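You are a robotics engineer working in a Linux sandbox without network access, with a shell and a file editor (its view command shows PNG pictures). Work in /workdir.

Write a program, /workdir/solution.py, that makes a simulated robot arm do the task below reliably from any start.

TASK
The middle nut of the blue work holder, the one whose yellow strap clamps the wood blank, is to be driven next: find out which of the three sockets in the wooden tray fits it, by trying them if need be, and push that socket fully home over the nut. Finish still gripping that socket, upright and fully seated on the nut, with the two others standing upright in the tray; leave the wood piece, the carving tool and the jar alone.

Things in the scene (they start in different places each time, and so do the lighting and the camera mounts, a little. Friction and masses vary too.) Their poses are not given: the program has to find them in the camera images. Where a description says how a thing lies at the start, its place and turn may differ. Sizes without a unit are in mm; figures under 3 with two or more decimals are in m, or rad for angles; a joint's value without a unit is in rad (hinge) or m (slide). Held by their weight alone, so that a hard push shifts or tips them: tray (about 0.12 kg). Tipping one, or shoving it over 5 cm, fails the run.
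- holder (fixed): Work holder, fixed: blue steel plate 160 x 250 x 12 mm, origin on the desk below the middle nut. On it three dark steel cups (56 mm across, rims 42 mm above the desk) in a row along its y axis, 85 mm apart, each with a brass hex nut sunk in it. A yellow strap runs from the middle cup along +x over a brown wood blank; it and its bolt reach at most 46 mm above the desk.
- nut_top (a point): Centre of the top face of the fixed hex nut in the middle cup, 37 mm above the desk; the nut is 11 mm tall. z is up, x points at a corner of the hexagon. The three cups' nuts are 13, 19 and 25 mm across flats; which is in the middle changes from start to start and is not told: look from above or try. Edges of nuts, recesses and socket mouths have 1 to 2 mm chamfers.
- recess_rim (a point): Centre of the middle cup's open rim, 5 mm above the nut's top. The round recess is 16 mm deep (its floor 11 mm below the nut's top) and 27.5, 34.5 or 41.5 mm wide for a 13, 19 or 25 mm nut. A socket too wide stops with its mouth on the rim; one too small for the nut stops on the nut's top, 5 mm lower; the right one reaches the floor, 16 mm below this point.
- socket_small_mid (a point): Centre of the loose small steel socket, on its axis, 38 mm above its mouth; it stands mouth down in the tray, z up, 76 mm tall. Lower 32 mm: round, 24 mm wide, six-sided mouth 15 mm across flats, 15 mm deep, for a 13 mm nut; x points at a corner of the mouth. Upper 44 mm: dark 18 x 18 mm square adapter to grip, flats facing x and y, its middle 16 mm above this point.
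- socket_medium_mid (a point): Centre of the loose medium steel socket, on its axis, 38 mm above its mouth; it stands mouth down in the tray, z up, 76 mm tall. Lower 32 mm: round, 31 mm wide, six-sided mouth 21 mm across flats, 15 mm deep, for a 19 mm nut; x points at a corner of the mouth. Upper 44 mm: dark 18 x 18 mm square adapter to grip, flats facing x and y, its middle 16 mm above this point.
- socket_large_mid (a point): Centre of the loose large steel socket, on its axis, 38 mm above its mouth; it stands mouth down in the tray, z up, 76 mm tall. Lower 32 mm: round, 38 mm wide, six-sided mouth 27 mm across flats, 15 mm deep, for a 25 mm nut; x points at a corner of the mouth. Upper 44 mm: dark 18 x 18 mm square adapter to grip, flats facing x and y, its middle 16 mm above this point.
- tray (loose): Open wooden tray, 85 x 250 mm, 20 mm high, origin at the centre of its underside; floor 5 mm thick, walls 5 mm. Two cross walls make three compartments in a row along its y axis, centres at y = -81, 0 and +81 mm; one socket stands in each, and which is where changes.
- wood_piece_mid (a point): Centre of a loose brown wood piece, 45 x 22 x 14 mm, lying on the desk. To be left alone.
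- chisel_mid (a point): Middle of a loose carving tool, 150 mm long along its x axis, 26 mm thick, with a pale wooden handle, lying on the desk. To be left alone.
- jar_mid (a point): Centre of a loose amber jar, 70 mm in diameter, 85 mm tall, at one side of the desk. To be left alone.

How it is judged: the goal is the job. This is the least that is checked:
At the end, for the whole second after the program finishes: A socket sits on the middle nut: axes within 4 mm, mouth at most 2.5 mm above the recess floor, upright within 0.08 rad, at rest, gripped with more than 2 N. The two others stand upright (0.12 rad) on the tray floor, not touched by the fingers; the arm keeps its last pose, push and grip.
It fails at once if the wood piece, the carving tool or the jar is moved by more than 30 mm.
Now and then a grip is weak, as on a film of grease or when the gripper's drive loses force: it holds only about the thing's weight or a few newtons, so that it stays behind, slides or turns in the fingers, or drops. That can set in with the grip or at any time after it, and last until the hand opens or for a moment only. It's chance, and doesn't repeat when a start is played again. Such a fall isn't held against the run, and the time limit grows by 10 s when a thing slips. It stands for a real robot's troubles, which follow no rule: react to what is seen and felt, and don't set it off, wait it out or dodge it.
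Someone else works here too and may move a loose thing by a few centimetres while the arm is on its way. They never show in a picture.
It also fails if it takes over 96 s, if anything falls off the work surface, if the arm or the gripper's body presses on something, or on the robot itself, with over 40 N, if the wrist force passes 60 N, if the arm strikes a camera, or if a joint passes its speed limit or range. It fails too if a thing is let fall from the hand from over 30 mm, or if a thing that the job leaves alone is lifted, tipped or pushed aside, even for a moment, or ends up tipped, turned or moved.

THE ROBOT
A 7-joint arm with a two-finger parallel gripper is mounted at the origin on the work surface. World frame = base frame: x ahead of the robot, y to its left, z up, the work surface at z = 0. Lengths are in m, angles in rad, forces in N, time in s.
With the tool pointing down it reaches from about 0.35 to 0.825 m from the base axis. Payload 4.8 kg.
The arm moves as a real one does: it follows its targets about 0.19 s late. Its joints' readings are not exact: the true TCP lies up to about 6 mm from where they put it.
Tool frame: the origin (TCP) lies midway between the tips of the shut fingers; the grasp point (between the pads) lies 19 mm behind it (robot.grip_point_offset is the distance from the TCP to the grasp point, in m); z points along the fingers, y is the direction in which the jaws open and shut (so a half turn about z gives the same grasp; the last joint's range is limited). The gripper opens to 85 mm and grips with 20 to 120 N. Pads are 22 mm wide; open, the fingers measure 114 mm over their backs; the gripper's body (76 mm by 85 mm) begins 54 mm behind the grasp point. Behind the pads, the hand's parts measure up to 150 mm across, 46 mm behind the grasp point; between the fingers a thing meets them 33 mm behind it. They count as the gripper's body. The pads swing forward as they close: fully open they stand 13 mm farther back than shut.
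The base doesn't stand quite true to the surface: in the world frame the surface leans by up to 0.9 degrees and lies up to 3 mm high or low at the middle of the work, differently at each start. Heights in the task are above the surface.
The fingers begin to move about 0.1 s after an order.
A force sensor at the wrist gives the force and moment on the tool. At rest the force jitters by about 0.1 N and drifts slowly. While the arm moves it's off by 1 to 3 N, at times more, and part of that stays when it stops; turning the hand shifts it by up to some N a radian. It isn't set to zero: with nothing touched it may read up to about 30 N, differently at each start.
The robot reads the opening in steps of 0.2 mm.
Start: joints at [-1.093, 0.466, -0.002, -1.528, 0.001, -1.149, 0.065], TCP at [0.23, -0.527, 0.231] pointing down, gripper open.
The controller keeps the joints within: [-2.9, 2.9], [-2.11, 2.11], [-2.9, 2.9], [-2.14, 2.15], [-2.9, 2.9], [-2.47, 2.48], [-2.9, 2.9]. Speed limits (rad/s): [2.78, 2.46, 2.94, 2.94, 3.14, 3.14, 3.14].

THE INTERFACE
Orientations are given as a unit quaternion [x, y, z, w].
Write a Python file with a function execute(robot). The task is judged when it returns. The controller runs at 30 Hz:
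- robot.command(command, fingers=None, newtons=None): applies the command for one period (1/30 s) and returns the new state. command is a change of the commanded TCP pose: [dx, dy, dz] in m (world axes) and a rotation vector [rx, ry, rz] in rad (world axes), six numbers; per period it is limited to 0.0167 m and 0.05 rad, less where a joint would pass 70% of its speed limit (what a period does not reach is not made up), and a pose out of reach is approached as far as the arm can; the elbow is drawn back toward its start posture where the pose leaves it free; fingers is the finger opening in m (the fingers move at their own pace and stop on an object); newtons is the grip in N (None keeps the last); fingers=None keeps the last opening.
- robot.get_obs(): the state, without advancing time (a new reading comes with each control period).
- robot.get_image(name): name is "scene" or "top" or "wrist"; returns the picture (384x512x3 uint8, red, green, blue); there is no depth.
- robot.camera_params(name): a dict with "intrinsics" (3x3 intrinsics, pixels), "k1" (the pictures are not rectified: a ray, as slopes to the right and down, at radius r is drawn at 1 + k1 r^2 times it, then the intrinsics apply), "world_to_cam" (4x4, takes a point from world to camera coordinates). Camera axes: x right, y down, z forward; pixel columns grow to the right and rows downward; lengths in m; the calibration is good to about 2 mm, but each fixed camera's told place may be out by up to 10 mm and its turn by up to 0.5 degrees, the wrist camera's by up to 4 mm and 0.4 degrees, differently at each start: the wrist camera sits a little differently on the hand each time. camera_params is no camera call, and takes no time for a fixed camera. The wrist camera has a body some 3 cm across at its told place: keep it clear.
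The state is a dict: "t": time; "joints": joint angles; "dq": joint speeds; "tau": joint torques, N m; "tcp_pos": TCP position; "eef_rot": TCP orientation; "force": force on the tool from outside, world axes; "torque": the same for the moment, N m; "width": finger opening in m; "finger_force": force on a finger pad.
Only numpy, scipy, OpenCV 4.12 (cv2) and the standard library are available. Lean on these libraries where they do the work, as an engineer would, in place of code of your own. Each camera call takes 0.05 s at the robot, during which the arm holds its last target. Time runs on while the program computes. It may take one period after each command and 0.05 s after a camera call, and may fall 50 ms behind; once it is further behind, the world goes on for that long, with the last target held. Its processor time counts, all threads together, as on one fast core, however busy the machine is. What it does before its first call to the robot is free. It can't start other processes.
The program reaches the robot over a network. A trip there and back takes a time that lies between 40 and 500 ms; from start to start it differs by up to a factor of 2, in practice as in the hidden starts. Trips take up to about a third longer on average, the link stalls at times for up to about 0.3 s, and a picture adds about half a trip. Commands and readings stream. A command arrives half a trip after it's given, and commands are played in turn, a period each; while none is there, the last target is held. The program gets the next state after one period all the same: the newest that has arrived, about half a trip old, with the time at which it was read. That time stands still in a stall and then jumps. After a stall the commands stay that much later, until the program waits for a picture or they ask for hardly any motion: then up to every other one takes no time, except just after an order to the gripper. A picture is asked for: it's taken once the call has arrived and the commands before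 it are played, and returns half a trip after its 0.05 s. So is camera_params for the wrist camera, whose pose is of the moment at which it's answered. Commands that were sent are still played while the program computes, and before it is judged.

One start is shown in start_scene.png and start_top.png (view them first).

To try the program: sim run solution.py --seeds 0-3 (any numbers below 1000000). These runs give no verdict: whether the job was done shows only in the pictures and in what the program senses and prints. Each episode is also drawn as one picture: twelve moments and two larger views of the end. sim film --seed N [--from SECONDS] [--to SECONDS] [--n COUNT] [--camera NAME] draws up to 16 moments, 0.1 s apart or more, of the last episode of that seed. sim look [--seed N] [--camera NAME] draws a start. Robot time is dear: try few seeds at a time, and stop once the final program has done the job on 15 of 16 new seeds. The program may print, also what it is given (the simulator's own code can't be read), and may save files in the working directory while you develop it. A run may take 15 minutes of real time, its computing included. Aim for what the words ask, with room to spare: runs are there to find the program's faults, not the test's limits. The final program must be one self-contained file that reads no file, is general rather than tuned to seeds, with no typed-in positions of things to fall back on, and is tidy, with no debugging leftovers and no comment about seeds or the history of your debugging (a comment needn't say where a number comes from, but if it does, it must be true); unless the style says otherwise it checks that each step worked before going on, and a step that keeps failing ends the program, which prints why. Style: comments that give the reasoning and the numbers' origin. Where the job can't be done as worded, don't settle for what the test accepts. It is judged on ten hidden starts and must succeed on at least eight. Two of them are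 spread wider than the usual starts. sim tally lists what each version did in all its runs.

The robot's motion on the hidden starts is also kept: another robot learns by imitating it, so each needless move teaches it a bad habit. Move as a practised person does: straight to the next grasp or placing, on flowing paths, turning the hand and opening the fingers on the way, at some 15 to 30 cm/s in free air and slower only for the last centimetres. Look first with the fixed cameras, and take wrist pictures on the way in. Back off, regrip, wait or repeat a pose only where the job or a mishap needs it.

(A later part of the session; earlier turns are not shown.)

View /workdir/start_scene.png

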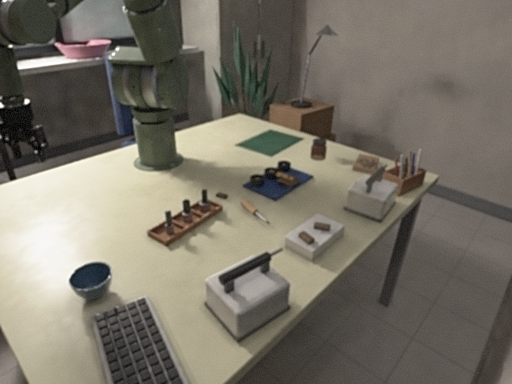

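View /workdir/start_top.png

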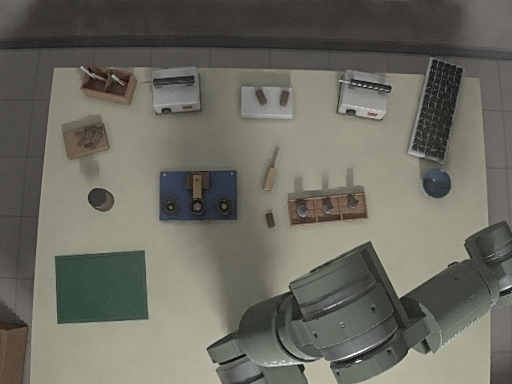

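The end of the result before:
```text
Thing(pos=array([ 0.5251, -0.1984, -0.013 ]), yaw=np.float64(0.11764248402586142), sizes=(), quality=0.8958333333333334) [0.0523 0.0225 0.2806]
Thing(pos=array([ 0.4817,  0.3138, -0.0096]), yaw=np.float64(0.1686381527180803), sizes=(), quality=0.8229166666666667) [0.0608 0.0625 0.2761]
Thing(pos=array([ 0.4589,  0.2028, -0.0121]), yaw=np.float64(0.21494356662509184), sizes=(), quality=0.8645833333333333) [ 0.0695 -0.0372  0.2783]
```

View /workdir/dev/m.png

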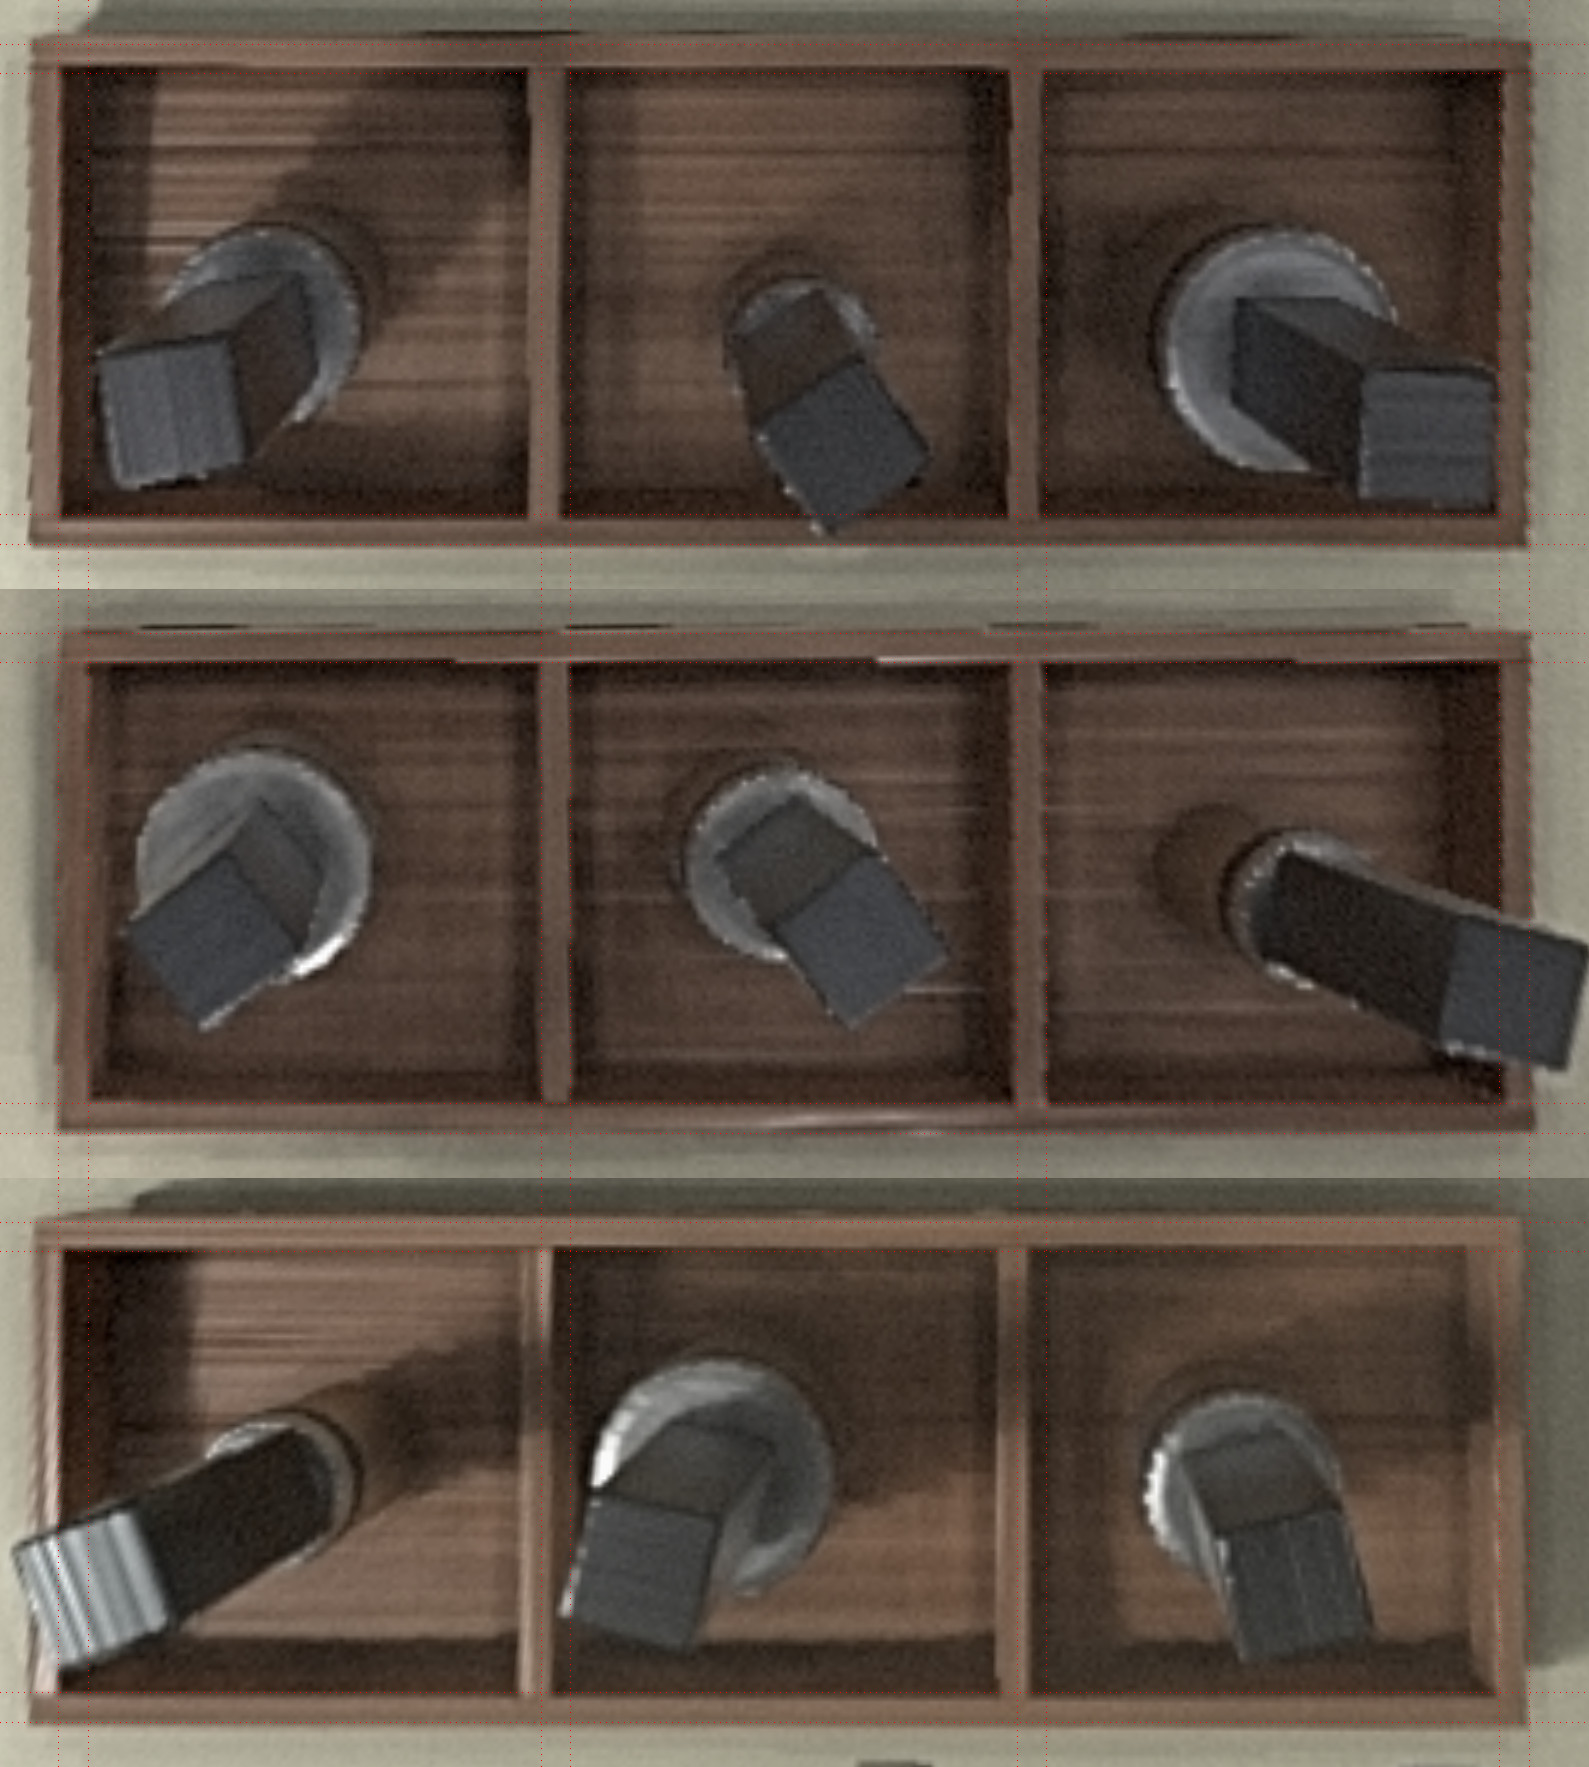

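```bash
cd /workdir && cat dev/vis.py; cat dev/c.py
```

```bash
cd /workdir && cat dev/held.py dev/ctl.py
```

```text
"""Find the socket that fits the holder's middle nut and push it home.

The top camera finds the holder and the tray and tells the nut's size. A wrist picture on the way
in gives the socket's place and turn. Two more, at the holder, show the socket in the fingers and
the nut together, so that errors of the camera and the arm cancel. The last centimetres go by feel.
"""
import itertools
from dataclasses import dataclass

import cv2
import numpy as np
from scipy.optimize import least_squares
from scipy.signal import savgol_filter
from scipy.spatial.transform import Rotation

cv2.setNumThreads(1)  # the time of all threads is charged, so more of them gain nothing

# Sizes from the task (m). The tuples are indexed small, medium, large.
NAMES = ("small", "medium", "large")
NUT_FLATS = (0.013, 0.019, 0.025)
RECESS_RADIUS = (0.01375, 0.01725, 0.02075)
SOCKET_RADIUS = (0.012, 0.0155, 0.019)
CUP_RADIUS, CUP_PITCH = 0.028, 0.085
RIM_Z, NUT_Z, FLOOR_Z = 0.042, 0.037, 0.026
PLATE_SIZE, PLATE_Z = (0.160, 0.250), 0.012
TRAY_SIZE, TRAY_Z, TRAY_FLOOR, TRAY_PITCH = (0.085, 0.250), 0.020, 0.005, 0.081
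SOCKET_HEIGHT, SHOULDER, ADAPTER = 0.076, 0.032, 0.018
CHAMFER = 0.0015  # the middle of the stated 1 to 2 mm
PLATE_AHEAD = 0.040  # the plate's centre lies this far along +x from the nut (seen in pictures)


class Failure(Exception):
    """A step that cannot be completed; the message says why."""


def turn(yaw):
    c, s = np.cos(yaw), np.sin(yaw)
    return np.array([[c, -s, 0.0], [s, c, 0.0], [0.0, 0.0, 1.0]])


def wrap(angle, period):
    return (angle + period / 2) % period - period / 2


def up(z):
    return np.array([0.0, 0.0, z])


@dataclass
class Thing:
    """A found thing: the origin (on the desk; a socket's mouth), its yaw and the sizes it holds."""
    pos: np.ndarray
    yaw: float
    sizes: tuple = ()
    quality: float = 0.0

    def at(self, x=0.0, y=0.0, z=0.0):
        return self.pos + turn(self.yaw) @ (x, y, z)

    def covers(self, point, size, margin):
        """Whether point lies over a rectangle of this size about the origin."""
        return (abs(turn(-self.yaw) @ (point - self.pos))[:2] < np.array(size) / 2 + margin).all()


# ---------------------------------------------------------------- pictures

class View:
    """A picture with the camera model that goes with it."""

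    def __init__(self, image, params, to_cam):
        # Every picture has something black in it (the hand, the recesses), so its darkest level is haze.
        self.image = (image.astype(np.float32) - float(np.percentile(image[::3, ::3], 0.3))).clip(0)
        self.K, self.k1 = np.asarray(params["intrinsics"]), params["k1"]
        self.to_cam = np.asarray(to_cam)
        self.eye = np.linalg.inv(self.to_cam)[:3, 3]

    def project(self, points):
        cam = points @ self.to_cam[:3, :3].T + self.to_cam[:3, 3]
        ray = cam[..., :2] / cam[..., 2:]
        ray = ray * (1 + self.k1 * (ray * ray).sum(-1, keepdims=True))
        return ray * np.diag(self.K)[:2] + self.K[:2, 2]

    def plan(self, centre, yaw, half, step):
        """The picture redrawn to scale on the level plane through centre, and each cell's place.
        Rows run along the turned x axis, columns along y."""
        nx, ny = (round(h / step) for h in half)
        grid = np.mgrid[-nx:nx + 1, -ny:ny + 1, 0:1][..., 0].transpose(1, 2, 0) * step
        places = centre + grid @ turn(yaw).T
        return sample(self.image, self.project(places)), places


def sample(image, pixels):
    return cv2.remap(image, pixels.astype(np.float32), None, cv2.INTER_LINEAR,
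                     borderMode=cv2.BORDER_REPLICATE)


def ramp(x, low, high):
    return np.clip((x - low) / (high - low), 0, 1).astype(np.float32)


# Colours are judged by ratios, which shadows and exposure leave nearly alone. The constant
# keeps the noise of black pixels from counting as colour.
def blueness(rgb):
    return ramp((rgb[..., 2] - rgb[..., 0]) / (rgb.sum(-1) + 30), 0.03, 0.10)


def brownness(rgb):
    return ramp((rgb[..., 0] - rgb[..., 1]) / (rgb.sum(-1) + 30), 0.02, 0.075)


def warmth(rgb):
    return (rgb[..., 0] - rgb[..., 2]) / (rgb.sum(-1) + 30)


def lightness(rgb):
    return np.log(rgb[..., 0] + 20)


def peak(score):
    return np.unravel_index(np.argmax(score), score.shape)


def kernel_axes(reach, step, yaw=0.0):
    n = int(np.ceil(reach / step))
    x, y = np.mgrid[-n:n + 1, -n:n + 1] * step
    return x * np.cos(yaw) + y * np.sin(yaw), y * np.cos(yaw) - x * np.sin(yaw)


def band(distance, low, high, step):
    """A kernel that averages over the cells whose distance lies between low and high."""
    weight = ramp(distance, low - step / 2, low + step / 2) - ramp(distance, high - step / 2, high + step / 2)
    return weight / weight.sum()


def find_rectangle(view, colour, size, centre, yaw, half, yaws, step):
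    """The best place for a rectangle filled with a colour that stops at its border."""
    plan, places = view.plan(centre, yaw, half, step)
    mask = colour(plan)
    best = Thing(centre, yaw, quality=-1.0)
    for angle in yaws:
        x, y = kernel_axes(np.hypot(*size) / 2 + 0.02, step, angle)
        outside = np.maximum(abs(x) - size[0] / 2, abs(y) - size[1] / 2)
        kernel = band(outside, -0.03, 0, step) - 0.5 * band(outside, 0, 0.015, step)
        score = cv2.filter2D(mask, -1, kernel, borderType=cv2.BORDER_CONSTANT)
        cell = peak(score)
        if score[cell] > best.quality:
            best = Thing(places[cell], yaw + angle, quality=float(score[cell]))
    return best


def circle(centre, radius, count=36):
    """Points on a level circle, and their outward normals."""
    a = np.linspace(0, 2 * np.pi, count, endpoint=False)
    normals = np.c_[np.cos(a), np.sin(a), 0 * a]
    return centre + radius * normals, normals


def side(centre, angle, distance, length, count):
    """Points on a straight level edge whose outward normal points along angle."""
    normal, along = turn(angle).T[:2]
    points = centre + distance * normal + np.linspace(-0.5, 0.5, count)[:, None] * length * along
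    return points, np.tile(normal, (count, 1))


def polygon(centre, sides, flats, first_normal, count):
    length = 0.7 * flats * np.tan(np.pi / sides)  # the corners are rounded: leave them out
    parts = [side(centre, first_normal + 2 * np.pi * k / sides, flats / 2, length, count)
             for k in range(sides)]
    return tuple(np.vstack(p) for p in zip(*parts))


def fit_edges(view, edges, place, guess, spread, reaches, start=None):
    """Fit a model's edges to the picture.

    edges: (points, normals, image, sign, slack) in the model's frame. The edge is looked for in
        image, falling outward (sign -1), rising (+1) or either way (0). It may lie about slack
        (m) outside the model all round, which absorbs chamfers and blur.
    place: maps the parameters to the model's (rotation, position).
    guess, spread: the parameters' prior; the search begins there unless start is given.
    reaches: each round's search distance (pixels).
    Returns the parameters and, for each edge, the share of its points found within a pixel.
    """
    points, normals = (np.vstack([e[k] for e in edges]) for k in (0, 1))
    group = np.concatenate([np.full(len(e[0]), k) for k, e in enumerate(edges)])
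    slack = np.array([e[4] for e in edges])
    tangents = np.cross([0, 0, 1.0], normals)
    n = len(guess)

    def pixels(q, shift=0.0):
        rotation, position = place(q[:n] * spread + guess)
        grown = points + normals * (q[n:] * slack)[group, None]
        return view.project((grown + shift) @ rotation.T + position)

    q = np.r_[np.zeros(n) if start is None else (start - guess) / spread, np.zeros(len(edges))]
    for reach in reaches:
        here = pixels(q)
        along = pixels(q, 1e-4 * tangents) - here
        along /= np.linalg.norm(along, axis=1, keepdims=True)
        across = along[:, ::-1] * (1, -1)
        across *= np.sign(((pixels(q, 1e-4 * normals) - here) * across).sum(1))[:, None]
        offsets = np.arange(-reach - 0.5, reach + 0.51, 0.25)
        probes = here[:, None] + offsets[:, None] * across[:, None]
        slope = np.zeros((len(here), len(offsets) - 4))
        for k, (_, _, image, sign, _) in enumerate(edges):
            mine = group == k
            profile = sum(sample(image, probes[mine] + s * along[mine, None]) for s in (-1, 0, 1))
            change = profile[:, 4:] - profile[:, :-4]
            slope[mine] = sign * change if sign else np.linalg.norm(np.atleast_3d(change), axis=2)
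            slope[mine] /= np.median(slope[mine].max(1).clip(0)) + 1e-6
        offsets = offsets[2:-2]
        best = np.argmax(slope * (1 - 0.4 * (offsets / reach) ** 2), axis=1)
        weight = np.clip(slope[np.arange(len(best)), best], 0, 1)
        weight *= (best > 0) & (best < len(offsets) - 1)
        weight *= ((here > 3) & (here < np.array(view.image.shape[1::-1]) - 4)).all(1)
        found = here + offsets[best, None] * across

        def misses(q):
            return ((pixels(q) - found) * across).sum(1)

        def residuals(q, scale=max(0.5, reach / 4)):
            miss = misses(q)  # a Cauchy loss, on the edges only: highlights and hidden parts drop out
            return np.r_[weight * np.sign(miss) * np.sqrt(np.log1p((miss / scale) ** 2)), q]

        q = least_squares(residuals, q, method="lm", ftol=1e-3, xtol=1e-3, x_scale=1.0).x
    good = (abs(misses(q)) < 1) & (weight > 0.3)
    return q[:n] * spread + guess, np.bincount(group, good) / np.bincount(group)


def level_pose(q):
    return turn(q[3]), q[:3]


# ---------------------------------------------------------------- the holder

def match_cups(view, guess, reach, step, blur):
    """Find the row of cups near guess, and which nut is in which: a bright nut, a black gap and
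    a grey rim, whose radii tell the size. quality is the lead over the best other middle nut."""
    margin = CUP_RADIUS + reach + 0.012
    plan, places = view.plan(guess.at(z=NUT_Z + 0.002), guess.yaw, (margin, CUP_PITCH + margin), step)
    radius = np.hypot(*kernel_axes(CUP_RADIUS, step))
    mask = (radius < CUP_RADIUS - 0.003).astype(np.float32)
    scores = []
    for flats, recess in zip(NUT_FLATS, RECESS_RADIUS):
        model = (1 - ramp(radius, 0.51 * flats - blur, 0.51 * flats + blur)
                 + 0.55 * ramp(radius, recess - blur, recess + blur))
        score = cv2.matchTemplate(lightness(plan), model, cv2.TM_CCOEFF_NORMED, mask=mask)
        scores.append(np.nan_to_num(score, posinf=0, neginf=0))
    edge = len(radius) // 2
    places = places[edge:-edge, edge:-edge]
    # The outer cups get 9 mm of play, for the errors in the guessed yaw and height.
    play, pitch = round(0.009 / step), round(CUP_PITCH / step)
    loose = [cv2.dilate(s, np.ones((2 * play + 1, play + 1), np.uint8)) for s in scores]
    trials = []
    for order in itertools.permutations(range(3)):
        total = loose[order[0]][:, :-2 * pitch] + scores[order[1]][:, pitch:-pitch] + loose[order[2]][:, 2 * pitch:]
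        trials.append((float(total.max()), order, peak(total)))
    total, order, (row, column) = max(trials)
    if total < 1.2:
        return None
    ends = []
    for size, c in ((order[0], column), (order[2], column + 2 * pitch)):
        window = np.s_[max(row - play, 0):row + play + 1, max(c - play, 0):c + play + 1]
        ends.append(places[window][peak(scores[size][window])])
    span = ends[1] - ends[0]
    lead = total - max(t[0] for t in trials if t[1][1] != order[1])
    pos = places[row, column + pitch] - up(NUT_Z + 0.002)
    return Thing(pos, np.arctan2(-span[0], span[1]), order, lead)


def fit_holder(view, guess, hand_yaw=None):
    """Refine the holder's pose on the cups' rings. The 170 mm between the outer cups give the
    distance, and with it the height of the desk there. hand_yaw is given when the hand is over
    the nut: the socket then hides all but the middle cup's front, and the fingers what lies behind."""
    light, warm, colour = lightness(view.image), warmth(view.image), np.log(view.image + 20)
    edges, over = [], hand_yaw is not None
    for k, size in enumerate(guess.sizes):
        rings = [(RIM_Z - CHAMFER, RECESS_RADIUS[size], light, 1),
                 (RIM_Z - 0.001, CUP_RADIUS, colour, 0),
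                 (NUT_Z - CHAMFER, 0.52 * NUT_FLATS[size], light, -1),  # the hexagon's mean radius
                 (NUT_Z, NUT_FLATS[size] / 4, warm, 1)]  # the stud's grey end, half as wide as the nut
        for z, radius, image, sign in rings[:2] if over and k == 1 else rings:
            points, normals = circle(np.array([0, (k - 1) * CUP_PITCH, z]), radius)
            if over:
                seen = points @ turn(hand_yaw - guess.yaw)[:, 0] > (0.002 if k == 1 else -0.027)
                points, normals = points[seen], normals[seen]
            if len(points) > 5:
                edges.append((points, normals, image, sign, 0.0005))
    q, shares = fit_edges(view, edges, level_pose, np.r_[guess.pos, guess.yaw],
                          np.array([0.01, 0.01, 0.01, 0.1]), (7, 3, 2))
    return Thing(q[:3], q[3], guess.sizes, float(shares.mean()))


def measure_holder(view, guess):
    """The holder from a wrist picture with all three nuts in sight, or None."""
    rough = match_cups(view, guess, 0.04, 0.0015, 0.0012)
    holder = rough and fit_holder(view, rough)
    return holder if holder and holder.quality > 0.55 else None


def nut_yaw(view, holder):
    """The direction of a corner of the middle nut: the phase of the sixth harmonic of the
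    brightness round its edge. Highlights put that out by up to 0.1 rad, so within that of the
    holder's own axis, which is known far better, the axis is taken."""
    ring, normals = circle(holder.at(z=NUT_Z - CHAMFER), 0.54 * NUT_FLATS[holder.sizes[1]], 72)
    shine = sample(lightness(view.image), view.project(ring)[None])[0]
    offset = wrap(np.angle(shine @ (normals[:, 0] + 1j * normals[:, 1]) ** 6) / 6 - holder.yaw, np.pi / 3)
    return holder.yaw + (offset if abs(offset) > 0.12 else 0.0)


# ---------------------------------------------------------------- the tray and the sockets

def guess_socket_order(view, tray):
    """From afar: the more steel hides a compartment's wood, the larger the socket in it."""
    steel = []
    for k in (-1, 0, 1):
        plan, _ = view.plan(tray.at(y=k * TRAY_PITCH, z=TRAY_FLOOR + SHOULDER), tray.yaw, (0.028, 0.028), 0.002)
        steel.append(-brownness(plan).sum())
    return tuple(int(k) for k in np.argsort(np.argsort(steel)))


def measure_tray(view, guess):
    """The tray from a wrist picture; the size of its outline gives the height of the desk."""
    rough = find_rectangle(view, brownness, TRAY_SIZE, guess.at(z=TRAY_Z), guess.yaw,
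                           (0.13, 0.21), np.arange(-0.42, 0.43, 0.06), 0.005)
    if rough.quality < 0.35:
        return None
    eye = turn(-rough.yaw) @ (view.eye - rough.pos)
    wood = brownness(cv2.GaussianBlur(view.image, (0, 0), 0.8))
    green = 0.5 * np.log(view.image[..., 1] + 20) - wood
    edges = []
    for k in range(4):
        distance, length = TRAY_SIZE[k % 2] / 2, TRAY_SIZE[1 - k % 2]
        # A wall seen from outside is outlined by its foot, otherwise by its top.
        z = 0.0 if eye @ turn(k * np.pi / 2)[:, 0] > distance else TRAY_Z
        edges.append((*side(up(z), k * np.pi / 2, distance, 0.9 * length, 24), green, 1, 0.00005))
    q, shares = fit_edges(view, edges, level_pose, np.r_[rough.pos - up(TRAY_Z), rough.yaw],
                          np.array([0.02, 0.02, 0.02, 0.2]), (22, 12, 5, 2))
    return Thing(q[:3], q[3], quality=float(shares.mean()))


def match_socket(view, centre, yaw, reach):
    """For each size, the best upright socket with its mouth within reach of centre. Redrawn at
    their own heights, the adapter's square top and the round shoulder have the same centre."""
    step = 0.001
    half = (reach + 0.025,) * 2
    top, places = view.plan(centre + up(SOCKET_HEIGHT), yaw, half, step)
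    shoulder, _ = view.plan(centre + up(SHOULDER - 0.001), yaw, half, step)
    steel = 1 - ramp(warmth(top), 0.0, 0.09)
    logs = cv2.GaussianBlur(np.log(top + 20), (0, 0), 0.6)
    gx, gy = (cv2.Sobel(logs, -1, *d, scale=1 / 8) for d in ((0, 1), (1, 0)))
    energy = (gx * gx + gy * gy).sum(-1)
    contrast = energy + 0.008
    straight, diagonal = (gx * gx - gy * gy).sum(-1) / contrast, 2 * (gx * gy).sum(-1) / contrast
    plain = steel - energy / contrast
    angles = np.arange(-45, 45, 7.5) * np.pi / 180
    squares = []
    for angle in angles:
        x, y = kernel_axes(ADAPTER * 0.85, step, angle)
        outside = np.maximum(abs(x), abs(y)) - ADAPTER / 2
        # Edges count if they run along the square's sides; its inside is plain grey.
        outline = band(outside, -step, step, step) * np.sign(abs(x) - abs(y)).astype(np.float32)
        aligned = straight * float(np.cos(2 * angle)) + diagonal * float(np.sin(2 * angle))
        squares.append(1.5 * cv2.filter2D(aligned, -1, outline)
                       + 0.7 * cv2.filter2D(plain, -1, band(outside, -1, -2 * step, step)))
    square = np.max(squares, axis=0)
    steel = 1 - ramp(warmth(shoulder), 0.02, 0.11)
    radius = np.hypot(*kernel_axes(0.024, step))
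    inner = np.s_[25:-25, 25:-25]
    found = []
    for size, r in enumerate(SOCKET_RADIUS):
        ring = band(radius, r - 0.004, r - 0.001, step) - band(radius, r, r + 0.003, step)
        score = (square + cv2.filter2D(steel, -1, ring))[inner]
        cell = peak(score)
        angle = angles[np.argmax([s[inner][cell] for s in squares])]
        found.append(Thing(places[inner][cell] - up(SOCKET_HEIGHT), yaw + angle, (size,), float(score[cell])))
    return found


def refine_socket(view, socket):
    colour = np.dstack([np.log(view.image[..., 1] + 20), 6 * warmth(view.image)])
    edges = [(*polygon(up(SOCKET_HEIGHT - 0.0003), 4, ADAPTER, 0.0, 10), colour, 0, 0.0003)]
    q, _ = fit_edges(view, edges, level_pose, np.r_[socket.pos, socket.yaw],
                     np.array([0.002, 0.002, 0.0002, 0.15]), (3, 2))
    return Thing(q[:3], q[3], socket.sizes, socket.quality)


def grain(view, top, yaw):
    """Evidence that the brush marks on an adapter's top run along yaw (positive) or across it.

    The square adapter looks the same after a quarter turn, which turns the hidden hexagon by 30
    degrees, but the marks run along the socket's x axis, toward a corner of the mouth."""
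    def streaks(angle):
        plan, _ = view.plan(top, yaw + angle, (0.0057, 0.0057), 0.0003)
        profile = plan.mean((0, 2))
        return np.var(profile - savgol_filter(profile, 17, 2)) + 1e-4

    along, across = (max(streaks(a + e) for e in np.linspace(-0.06, 0.06, 5)) for a in (0, np.pi / 2))
    return np.log(along / across)


def measure_sockets(view, tray):
    """The three sockets in the tray, by size. Each size occurs once, which settles close calls."""
    found = [match_socket(view, tray.at(y=k * TRAY_PITCH, z=TRAY_FLOOR), tray.yaw, 0.026) for k in (-1, 0, 1)]
    order = max(itertools.permutations(range(3)),
                key=lambda o: sum(found[k][size].quality for k, size in enumerate(o)))
    return [found[order.index(size)][size] for size in range(3)]


def survey(view):
    """The holder and the tray from the top camera, anywhere within the arm's reach ahead.
    The holder's sizes stay empty if the picture leaves them in doubt."""
    middle, half, yaws = np.array([0.55, 0.0, 0.0]), (0.30, 0.60), np.arange(-0.9, 0.91, 0.15)
    found = []
    for name, colour, size, z in (("holder", blueness, PLATE_SIZE, PLATE_Z), ("tray", brownness, TRAY_SIZE, TRAY_Z)):
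        rough = find_rectangle(view, colour, size, middle + up(z), 0.0, half, yaws, 0.01)
        fine = find_rectangle(view, colour, size, rough.pos, rough.yaw, (0.11, 0.16),
                              np.arange(-0.12, 0.13, 0.03), 0.004)
        if fine.quality < 0.25:
            raise Failure(f"the top camera doesn't show the {name}")
        found.append(Thing(fine.pos - up(z), fine.yaw, quality=fine.quality))
    plate, tray = found
    tray.sizes = guess_socket_order(view, tray)
    holder = Thing(plate.at(x=-PLATE_AHEAD), plate.yaw)
    cups = match_cups(view, holder, 0.015, 0.001, 0.002)
    return cups if cups and cups.quality > 0.3 else holder, tray
from ld import *
exec(open('solution.py').read())
out=[]
for f in sorted(glob.glob('dev/runs/*')):
    d,V=load2(f,View,measure_mount);h,t=survey(V[0]);v=V[2];T=measure_tray(v,t);print(T,turn(-T.yaw)@(v.eye-T.pos))
    st=.00017;im=v.plan(T.at(z=.02),T.yaw,(.05,.135),st)[0][::-1,::-1].astype('u1').copy();cy,cx=np.array(im.shape[:2])//2
    for x in(.0425,-.0425,.0375,-.0375): im[int(cy+x/st),::6]=(255,0,0)
    for y in(.125,.12,.043,.038):
        for s in(1,-1): im[::6,int(cx+s*y/st)]=(255,0,0)
    out.append(im)
cv2.imwrite('dev/m.png',np.vstack(out)[...,::-1])
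```

```text


# ---------------------------------------------------------------- the socket in the hand

FLIP = np.diag([1.0, -1.0, -1.0])  # from a socket's axes (z up) to the tool's (z down)
TOP_FLAT = ADAPTER / 2 - 0.001  # pictures show a 1 mm bevel round the adapter's top


def held_pose(tool, held):
    """The world (rotation, mouth) of a socket held at (x, y, hang, swing): its mouth in the
    tool frame, and its turn about the jaw axis, the only one that flat pads leave open."""
    rotation = tool[:3, :3] @ Rotation.from_rotvec([0, held[3], 0]).as_matrix() @ FLIP
    return rotation, tool[:3, 3] + tool[:3, :3] @ held[:3]


def search_held(view, tool, size, expected):
    """The held pose, slid and swung in any way, that best explains four edges on the socket's
    centre line: the front of the mouth, the adapter's foot, and the two edges of its top."""
    light = cv2.GaussianBlur(np.log(view.image.mean(-1) + 20), (0, 0), 0.8)
    slope = np.tanh(cv2.blur(cv2.Sobel(light, -1, 0, 1, scale=1 / 8), (9, 1)) / 0.12)
    shift, hang, swing = np.meshgrid(np.arange(-0.004, 0.0041, 0.0004), np.arange(SHOULDER, 0.070, 0.0007),
                                     np.arange(-0.24, 0.241, 0.015), indexing="ij")
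    x = expected[0] + shift + (swing - expected[3]) * (hang + 0.015)  # it swings about the pads' middle
    # Each edge scores up to 1; the prior only decides between poses that fit about equally well.
    score = (-0.03 * (shift / 0.002) ** 2 - 0.3 * np.tanh(abs(swing) / 0.1)
             - 0.1 * np.tanh(abs(hang - expected[2]) / 0.005))
    # Down the picture it gets darker at the first two edges and brighter at the last two.
    for ahead, height, sign in ((SOCKET_RADIUS[size], 0.001, -1), (ADAPTER / 2, SHOULDER, -1),
                                (TOP_FLAT, SOCKET_HEIGHT, 1), (-TOP_FLAT, SOCKET_HEIGHT, 1)):
        points = np.stack([x + ahead * np.cos(swing) - height * np.sin(swing), np.full_like(x, expected[1]),
                           hang - ahead * np.sin(swing) - height * np.cos(swing)], axis=-1)
        pixels = view.project(points.reshape(len(x), -1, 3) @ tool[:3, :3].T + tool[:3, 3])
        score = score + (sign * sample(slope, pixels)).clip(0).reshape(x.shape)
    best = peak(score)
    return np.array([x[best], expected[1], hang[best], swing[best]])


def measure_held(view, tool, size, expected):
    """How the socket is held, with its mouth seen against the desk; None if the mouth isn't found."""
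    rough = search_held(view, tool, size, expected)
    if abs(rough[2] - expected[2]) < 0.004 and abs(rough[3]) < 0.04:
        prior = np.r_[rough[:2], expected[2], 0.0]  # it hasn't moved, so the depth it was gripped at counts too
        spread = np.array([0.003, 0.002, 0.0012, 0.012])
    else:
        prior, spread = rough, np.array([0.003, 0.002, 0.003, 0.02])
    points, normals = circle(up(0.001), SOCKET_RADIUS[size] - 0.0001, 60)
    front = normals[:, 0] > 0.3
    colour, top = np.log(view.image + 20), up(SOCKET_HEIGHT)
    edges = [(points[front], normals[front], colour[..., 1], 1, 0.0002),
             (*side(top, np.pi, TOP_FLAT, 0.009, 10), colour, 0, 0.00015),
             (*side(top, 0.0, TOP_FLAT, 0.009, 6), colour, 0, 0.0003)]
    held, shares = fit_edges(view, edges, lambda q: held_pose(tool, q), prior, spread, (3, 2), start=rough)
    return held if shares[0] > 0.6 else None


def top_pattern(view, tool, held):
    """The edges met along a strip across the adapter's top, scaled to length one. The top
    stays in sight when the mouth is hidden in the cup."""
    x, y = np.meshgrid(np.arange(-0.012, 0.012, 0.0003), np.linspace(-0.003, 0.003, 7), indexing="ij")
    rotation, mouth = held_pose(tool, held)
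    strip = np.dstack([x, y, np.full_like(x, SOCKET_HEIGHT)]) @ rotation.T + mouth
    profile = np.log(sample(view.image, view.project(strip)).mean(1) + 20)
    pattern = np.linalg.norm(profile[3:] - profile[:-3], axis=1)
    pattern -= pattern.mean()
    return pattern / (np.linalg.norm(pattern) + 1e-9)


def measure_slide(view, tool, held, pattern):
    """How far the socket has slid out of the fingers (negative: in) from held, found by looking
    for its top's pattern. It can slide in up to its shoulder, and out nearly to its end."""
    slides = np.arange(min(SHOULDER - 0.003 - held[2], 0), max(SOCKET_HEIGHT - 0.006 - held[2], 0.001), 0.0005)
    matches = np.array([pattern @ top_pattern(view, tool, held + (0, 0, slide, 0)) for slide in slides])
    # One of the top's two edges also matches the other, some 25 mm on: favour the nearer match.
    return slides[np.argmax(matches - 8 * abs(slides))]


def measure_mount(view, width):
    """How far the open fingertips appear from where they are: the error in the wrist camera's
    told place. view is in the tool frame. The pads are 22 mm wide and stand 13 mm back."""
    light = np.log(view.image[..., 1] + 60)
    edges = []
    for s in (-1, 1):
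        tip = np.array([0, s * width / 2, -0.013])
        edges += [(*side(tip, -s * np.pi / 2, 0, 0.016, 10), light, 1, 1e-5),
                  (*side(tip + (0, s * 0.003, 0), 0, 0.011, 0.003, 5), light, 1, 1e-5)]
    shift, shares = fit_edges(view, edges, lambda q: (np.eye(3), q), np.zeros(3), np.full(3, 0.004), (14, 14, 4, 2))
    return shift if shares.mean() > 0.6 else np.zeros(3)


# ---------------------------------------------------------------- the arm

DT = 1 / 30
CRUISE, TURN_RATE = 0.27, 1.0  # m/s and rad/s; the controller allows 0.5 and 1.5
GRIP = 60.0  # N
OPENING = 0.042  # clears the widest shoulder, and the adapter by 12 mm a side
HANG = 0.039  # mouth below the TCP: pads on most of the adapter, tips 7 mm clear of the shoulder
# The floor's depth is measured to about 2 mm, and the nut's chamfered corners catch a socket
# 6 mm or more above it: a hard stop no higher than this is the floor.
HOME_GAP = 0.0025


class Dropped(Exception):
    """The socket has left the fingers, with the TCP at pos."""

    def __init__(self, pos):
        super().__init__()
        self.pos = np.array(pos)


def pointing_down(yaw):
    return Rotation.from_matrix(turn(yaw) @ FLIP)


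class Arm:
    """Keeps the commanded pose (commands are only changes of it) and the newest state."""

    def __init__(self, robot):
        self.robot = robot
        self.camera = robot.camera_params("wrist")
        self.state = robot.get_obs()
        self.pos, self.rot = np.array(self.state["tcp_pos"]), Rotation.from_quat(self.state["eef_rot"])
        self.carrying = False
        # With the mount known, later pictures need no second trip to ask for the camera's pose.
        self.tool_to_cam = self.camera["world_to_cam"] @ self.tool
        view = View(robot.get_image("wrist"), self.camera, self.tool_to_cam)
        self.tool_to_cam[:3, 3] += self.tool_to_cam[:3, :3] @ measure_mount(view, self.state["width"])

    @property
    def tool(self):
        pose = np.eye(4)
        pose[:3, :3] = Rotation.from_quat(self.state["eef_rot"]).as_matrix()
        pose[:3, 3] = self.state["tcp_pos"]
        return pose

    def step(self, pos, rot, fingers=None, newtons=None):
        change = np.r_[pos - self.pos, (rot * self.rot.inv()).as_rotvec()]
        self.state = self.robot.command(change, fingers, newtons)
        self.pos, self.rot = np.array(pos), rot
        if self.carrying and self.state["width"] < 0.7 * ADAPTER:
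            self.carrying = False
            dropped = Dropped(self.state["tcp_pos"])
            for share in np.linspace(1, 0, 10)[1:]:  # brake smoothly
                self.step(self.pos + share * change[:3], Rotation.from_rotvec(share * change[3:]) * self.rot)
            raise dropped

    def follow(self, waypoints, fingers=None, blend=0.6):
        """Go through (position, rotation, speed) waypoints. Averaging the straight legs over
        blend seconds rounds the corners and eases the start and the stop."""
        start = self.rot
        poses, times = [np.r_[self.pos, 0, 0, 0]], [0.0]
        for pos, rot, speed in waypoints:
            pose = np.r_[pos, (rot * start.inv()).as_rotvec()]
            leg = pose - poses[-1]
            times.append(times[-1] + max(np.linalg.norm(leg[:3]) / speed, np.linalg.norm(leg[3:]) / TURN_RATE, DT))
            poses.append(pose)
        window = np.hanning(round(blend / DT) + 2)[1:-1]
        clock = np.arange(2 - len(window), np.ceil(times[-1] / DT) + len(window)) * DT
        path = [np.convolve(np.interp(clock, times, axis), window / window.sum(), "valid")
                for axis in np.transpose(poses)]
        for pose in np.transpose(path):
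            self.step(pose[:3], Rotation.from_rotvec(pose[3:]) * start, fingers)

    def settle(self, speed):
        """Wait until the TCP is slower than speed: it follows late and then sways a little."""
        trail = [self.state]
        for _ in range(30):
            self.step(self.pos, self.rot)
            trail.append(self.state)
            old, new = trail[-4:][0], trail[-1]
            elapsed = new["t"] - old["t"]  # zero while the link stalls
            if elapsed > 2.5 * DT and np.linalg.norm(new["tcp_pos"] - old["tcp_pos"]) < speed * elapsed:
                break

    def look(self, speed=0.012):
        """A wrist picture. One taken while the arm still moves can be 4 mm out."""
        self.settle(speed)
        image = self.robot.get_image("wrist")
        self.state = self.robot.get_obs()
        return View(image, self.camera, self.tool_to_cam @ np.linalg.inv(self.tool))

    def grip(self):
        """Close the fingers and tell whether they bear firmly on an adapter's flats. The pads
        swing forward as they close; the hand rises 3 mm to keep them from ramming the socket down."""
        for period in range(45):
            self.step(self.pos + up(0.0003 if period < 10 else 0), self.rot, 0.0, GRIP)
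            if period >= 10 and self.gripping():
                break
        self.carrying = self.gripping()
        return self.carrying

    def on_flats(self):
        return abs(self.state["width"] - ADAPTER) < 0.0025

    def gripping(self):
        return self.on_flats() and self.state["finger_force"] > GRIP / 2

    def release(self, opening=OPENING):
        self.carrying = False
        for _ in range(45):
            self.step(self.pos, self.rot, opening)
            if self.state["width"] > opening - 0.004:
                break

    def press(self, hang, clear_z, floor_z, bias):
        """Lower the socket until it is stopped, giving way sideways to the chamfers, and tell
        whether the stop is the floor. Nothing is in its way above clear_z; bias is the idle force.

        The arm gives only about 1 mm in 20 N and is felt some 0.5 s late, so the command may run
        at most 3 mm ahead of where the arm is known to be (2 mm at a steady 4 mm/s)."""
        origin, heights, blocked, rubbed = self.pos[:2], [self.state["tcp_pos"][2]], 0, 0.0
        for _ in range(round(20 / DT)):
            force, z = self.state["force"] - bias, self.state["tcp_pos"][2]
            sideways, gap = np.linalg.norm(force[:2]), z - hang - floor_z
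            # Sliding down a chamfer takes about as much push as it gives force sideways, for a
            # millimetre or so. With more, or for longer, the socket is wedging on the nut's corners.
            blocked = blocked + 1 if gap > HOME_GAP and force[2] > 7 + sideways else 0
            rubbed += heights[-1] - z if gap > 0 and force[2] > 8 else 0.0
            wedged = blocked > 5 or rubbed > 0.0025
            heights.append(z)
            halted = force[2] > 15 and heights[-10:][0] - z < 0.0004
            if wedged or force[2] > 25 or halted and gap < HOME_GAP:
                self.step(np.r_[self.pos[:2], z - 0.0002], self.rot)  # take back the command's lead
                return gap < HOME_GAP and not wedged
            if z < floor_z + SHOULDER - 0.009:  # even the fingertips on its shoulder would have met one
                break
            # 2 N is sensor error. Giving way faster than this reverses joints, which then stick.
            give = 0.00008 * force[:2] * max(0.0, 1 - 2 / max(sideways, 1e-6))
            shift = np.clip(self.pos[:2] + DT * give.clip(-0.001, 0.001) - origin, -0.0025, 0.0025)
            lead = min(z, clear_z + hang) - self.pos[2]
            speed = np.clip((0.003 - lead) / 0.3, 0.0012, 0.02 if lead < 0 else 0.005)
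            self.step(np.r_[origin + shift, self.pos[2] - DT * speed], self.rot)
        raise Failure("the socket met no stop where one should be")


# ---------------------------------------------------------------- the job

LAST_TRY = 72.0  # s; another try at the nut can take 20 of the 96 s allowed
SOCKET_MATCH = 1.1  # an upright socket scores 1.3 to 2.1


class Job:
    def __init__(self, robot):
        params = robot.camera_params("top")
        top = View(robot.get_image("top"), params, params["world_to_cam"])
        self.arm = Arm(robot)
        self.holder, self.tray = survey(top)
        self.sockets = []  # as last seen in the tray, by size
        self.size = None  # of the socket in hand
        self.grain = 0.0  # the evidence that its x axis is the hand's, see grain
        self.held = None  # how it is held, see held_pose
        self.pattern = None  # of its top, see top_pattern
        self.bias = None  # the force reading with nothing touched
        self.floor = FLOOR_Z  # the recess floor's height, as seen or felt

    def run(self):
        if not self.holder.sizes:
            self.arm.follow([self.holder_view(HANG)], OPENING, 0.9)
            self.look_at_holder()
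        dropped_at = None
        for _ in range(4):
            self.size = self.holder.sizes[1]
            socket = self.find_in_tray() if dropped_at is None else self.find_dropped(dropped_at)
            try:
                if self.pick(socket):
                    self.carry(socket)
                    if self.fit_on_nut():
                        print(f"The {NAMES[self.size]} socket is seated on the middle nut, its mouth "
                              f"{1000 * (self.mouth_height() - FLOOR_Z):+.1f} mm from where the floor was seen.")
                        return
                    dropped_at = None
            except Dropped as drop:
                print("The socket slipped out of the fingers; fetching it again.")
                dropped_at = drop.pos
        raise Failure("no lasting grip on the socket in four tries")

    def find_in_tray(self):
        """Fly to just above the tray, toward the likely compartment but with all three in view.
        The socket is located only from there, as someone may have moved things meanwhile."""
        for attempt in range(3):
            slot = (self.tray.sizes.index(self.size) - 1) * TRAY_PITCH
            spot = self.tray.at(x=-0.02, y=0.55 * slot, z=0.125 + 0.04 * attempt)
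            self.arm.follow([(spot, pointing_down(self.tray.yaw), CRUISE)], OPENING, 0.9)
            view = self.arm.look()
            tray = measure_tray(view, self.tray)
            if tray is None:
                continue
            sockets = measure_sockets(view, tray)
            tray.sizes = tuple(sorted(range(3), key=lambda s: (turn(-tray.yaw) @ sockets[s].pos)[1]))
            self.tray = tray
            if tray.quality > 0.65 and sockets[self.size].quality > SOCKET_MATCH:
                self.sockets = sockets
                sockets[self.size] = self.inspect(view, sockets[self.size], tray.yaw)
                return sockets[self.size]
        raise Failure(f"the {NAMES[self.size]} socket isn't to be seen upright in the tray")

    def find_dropped(self, where):
        """Look for the socket under the place where it left the fingers."""
        holder = self.holder
        if self.tray.covers(where, TRAY_SIZE, 0.01):
            return self.find_in_tray()
        in_cup = np.linalg.norm((where - holder.pos)[:2]) < 0.015
        nearer = min(self.tray, holder, key=lambda thing: np.linalg.norm(thing.pos - where))
        # In the cup it stands on the floor or, 7 mm higher, on the nut's corners.
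        below = Thing(holder.at(z=FLOOR_Z + 0.004) if in_cup else np.r_[where[:2], nearer.pos[2]], holder.yaw)
        self.arm.follow([(below.at(x=-0.03, z=0.14), pointing_down(below.yaw), CRUISE)], OPENING)
        view = self.arm.look()
        socket = match_socket(view, below.pos, below.yaw, 0.012 if in_cup else 0.07)[self.size]
        on_plate = Thing(holder.at(x=PLATE_AHEAD), holder.yaw).covers(socket.pos, PLATE_SIZE, 0.0)
        if socket.quality < SOCKET_MATCH or on_plate and not in_cup:
            raise Failure("the dropped socket isn't standing upright on the desk or in the cup")
        return self.inspect(view, socket, below.yaw)

    def inspect(self, view, socket, hand_yaw):
        """The socket's exact pose, with the yaw of the flats that need the least turn of the hand."""
        socket = refine_socket(view, socket)
        socket.yaw = hand_yaw + wrap(socket.yaw - hand_yaw, np.pi / 2)
        self.grain = grain(view, socket.at(z=SOCKET_HEIGHT), socket.yaw)
        return socket

    def pick(self, socket):
        arm, rot = self.arm, pointing_down(socket.yaw)
        above = (socket.at(z=SOCKET_HEIGHT + 0.028), rot, 0.15)
        arm.follow([above, (socket.at(z=HANG + 0.012), rot, 0.13), (socket.at(z=HANG - 0.001), rot, 0.05)],
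                   OPENING, 0.5)
        arm.settle(0.06)
        for _ in range(2):
            if arm.grip():
                # The pads centre the socket between them; along them it stays where it was seen.
                mouth = np.linalg.inv(arm.tool) @ np.r_[socket.pos, 1]
                self.held = np.array([mouth[0], 0.0, mouth[2], 0.0])
                return True
            missed = not arm.on_flats()
            print("The fingers missed the adapter's flats." if missed else "The grip is weak.")
            arm.release()
            if missed:
                break
        arm.follow([above])
        return False

    def holder_view(self, hang):
        """A waypoint 62 mm short of the nut, with the mouth 32 mm higher than the strap: there the
        socket hides none of the cups, and its own outline shows against the desk."""
        return self.holder.at(x=-0.062, z=0.078 + hang), pointing_down(self.holder.yaw), CRUISE

    def look_at_holder(self):
        for attempt in range(3):
            if attempt:
                self.arm.follow([(self.arm.pos + up(0.025), self.arm.rot, 0.15)])
            view = self.arm.look(0.03)
            holder = measure_holder(view, self.holder)
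            if holder:
                self.holder = holder
                return view
        raise Failure("the wrist camera doesn't show the holder's three nuts")

    def carry(self, socket):
        """Lift and go straight to the holder, 30 mm above any socket within 60 mm of the way."""
        arm = self.arm
        goal, rot, _ = self.holder_view(HANG)
        way = goal[:2] - socket.pos[:2]
        to_way = turn(-np.arctan2(way[1], way[0]))
        others = [to_way @ (other.pos - socket.pos) for other in self.sockets if other.sizes != socket.sizes]
        beyond = [along + 0.05 for along, across, _ in others if along > 0 and abs(across) < 0.06]
        lifted = socket.at(z=HANG + (SOCKET_HEIGHT + 0.03 if beyond else 0.075))
        route = [(lifted, arm.rot, 0.18)]
        if beyond:
            share = min(max(beyond) / np.linalg.norm(way), 0.9)
            partly = Rotation.from_rotvec(share * (rot * arm.rot.inv()).as_rotvec()) * arm.rot
            route.append((lifted + np.r_[share * way, 0], partly, CRUISE))
        arm.follow(route + [(goal, rot, CRUISE)], blend=0.7)

    def fit_on_nut(self):
        """Seat the socket, at either of the two turns its hexagon may need. False if it proves to
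        be the wrong socket and is put back."""
        arm, yaws = self.arm, None
        for attempt in range(4):
            if attempt:
                # Turning while down on the nut drags the socket against the recess: lift it clear.
                route = [(np.r_[arm.pos[:2], self.holder.pos[2] + 0.066 + self.held[2]], arm.rot, 0.08)]
                arm.follow(route + ([self.holder_view(self.held[2])] if attempt == 2 else []), blend=0.4)
            if attempt in (0, 2):
                view = self.look_at_holder()
                self.bias = arm.state["force"]
                if self.holder.sizes[1] != self.size:
                    print("Seen close up, the nut needs another socket; putting this one back.")
                    self.put_back(self.sockets[self.size])
                    return False
                self.measure_grip(view)
                yaws = yaws or self.likely_yaws(view)
            self.aim(yaws[attempt % 2])
            if self.seat():
                return True
            print("The socket stopped short of the floor.")
            if arm.state["t"] > LAST_TRY:
                break
        raise Failure("the socket wouldn't go home on the nut")

    def put_back(self, socket):
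        arm, hang, rot = self.arm, self.held[2], pointing_down(socket.yaw)
        above = socket.at(z=SOCKET_HEIGHT + 0.03 + hang)
        arm.follow([(np.r_[arm.pos[:2], above[2]], arm.rot, 0.15), (above, rot, CRUISE),
                    (socket.at(z=hang + 0.015), rot, 0.1)])
        arm.press(hang, socket.pos[2] + 0.005, socket.pos[2], self.bias)
        arm.release()
        arm.follow([(socket.at(z=SOCKET_HEIGHT + 0.03), rot, 0.15)])

    def measure_grip(self, view):
        held = measure_held(view, self.arm.tool, self.size, self.held)
        if held is None:
            print("The socket's mouth doesn't show clearly; going by where it was gripped.")
        else:
            self.held = held
        self.pattern = top_pattern(view, self.arm.tool, self.held)

    def likely_yaws(self, view):
        """The two yaws of the hand that may line the mouth up with the nut, the likelier first."""
        rotation, mouth = held_pose(self.arm.tool, self.held)
        evidence = self.grain + grain(view, mouth + rotation @ up(SOCKET_HEIGHT), self.holder.yaw)
        straight = nut_yaw(view, self.holder)
        turned = straight - np.copysign(np.pi / 6, straight)
        return (straight, turned) if evidence > 0 else (turned, straight)

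    def over_nut(self, z, rot):
        """The TCP position that puts the socket's mouth on the nut's axis, z above the desk."""
        return self.holder.at(z=z) - rot.apply(self.held[:3])

    def mouth_height(self):
        return held_pose(self.arm.tool, self.held)[1][2] - self.holder.pos[2]

    def aim(self, yaw):
        """Bring the mouth to just above the recess."""
        arm = self.arm
        # The hand leans to stand a swung socket upright; less than 0.04 rad is measuring error.
        swing = self.held[3] if abs(self.held[3]) > 0.04 else 0.0
        rot = pointing_down(yaw) * Rotation.from_rotvec([0, -swing, 0])
        # The joints' readings err differently with the direction of travel, by up to 2 mm at the
        # TCP. So the nut is measured once more, when the arm is already coming straight down.
        arm.follow([(self.over_nut(0.070, rot), rot, 0.15), (self.over_nut(0.052, rot), rot, 0.05)], blend=0.5)
        view = arm.look(0.008)
        self.bias = arm.state["force"]
        holder = fit_holder(view, self.holder, yaw)
        if holder.quality > 0.5:
            self.holder = holder
        self.track_slide(view)
        pos = self.over_nut(0.047, rot)
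        arm.follow([(np.r_[pos[:2], min(pos[2], arm.pos[2])], rot, 0.025)], blend=0.25)

    def track_slide(self, view):
        """Update how far the socket hangs out of the fingers; True if that has changed."""
        slide = measure_slide(view, self.arm.tool, self.held, self.pattern)
        slid = abs(slide) > 0.0017
        if slid:
            print(f"The socket has slid {1000 * slide:.0f} mm in the fingers.")
            self.held[2] += slide
        self.pattern = top_pattern(view, self.arm.tool, self.held)
        return slid

    def seat(self):
        """Push the socket home. False if it has to be lifted and aimed again."""
        arm, desk = self.arm, self.holder.pos[2]
        for _ in range(4):
            home = arm.press(self.held[2], desk + NUT_Z + 0.003, desk + self.floor, self.bias)
            # A socket that slides up between weak fingers feels like one going home: look.
            slid = self.track_slide(arm.look())
            height = self.mouth_height()
            if height > RIM_Z - 0.002:
                return False
            if slid or height < FLOOR_Z - 0.007 or not arm.gripping():  # below the floor it must have slid
                print("The grip gave way; gripping afresh.")
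                self.regrip(desk + max(height, FLOOR_Z))
                continue
            if not home:
                # It stands on the nut, and so at most about 9 mm (11 less a chamfer) above the floor.
                self.floor = max(self.floor, min(height - 0.009, FLOOR_Z + 0.003))
            return home
        raise Failure("the grip keeps giving way")

    def regrip(self, mouth_z):
        """Let go of the socket, which the cup keeps upright, and grip it at the usual height."""
        arm = self.arm
        arm.release(ADAPTER + 0.012)
        arm.follow([(np.r_[arm.pos[:2], mouth_z + HANG - 0.001], arm.rot, 0.05)], blend=0.3)
        arm.settle(0.02)
        if not arm.grip() and not arm.on_flats():
            raise Failure("the socket in the cup couldn't be gripped again")
        self.held[2] = arm.state["tcp_pos"][2] - mouth_z
        self.track_slide(arm.look())


def execute(robot):
    try:
        Job(robot).run()
    except Failure as why:
        print(f"Stopped: {why}.")
```

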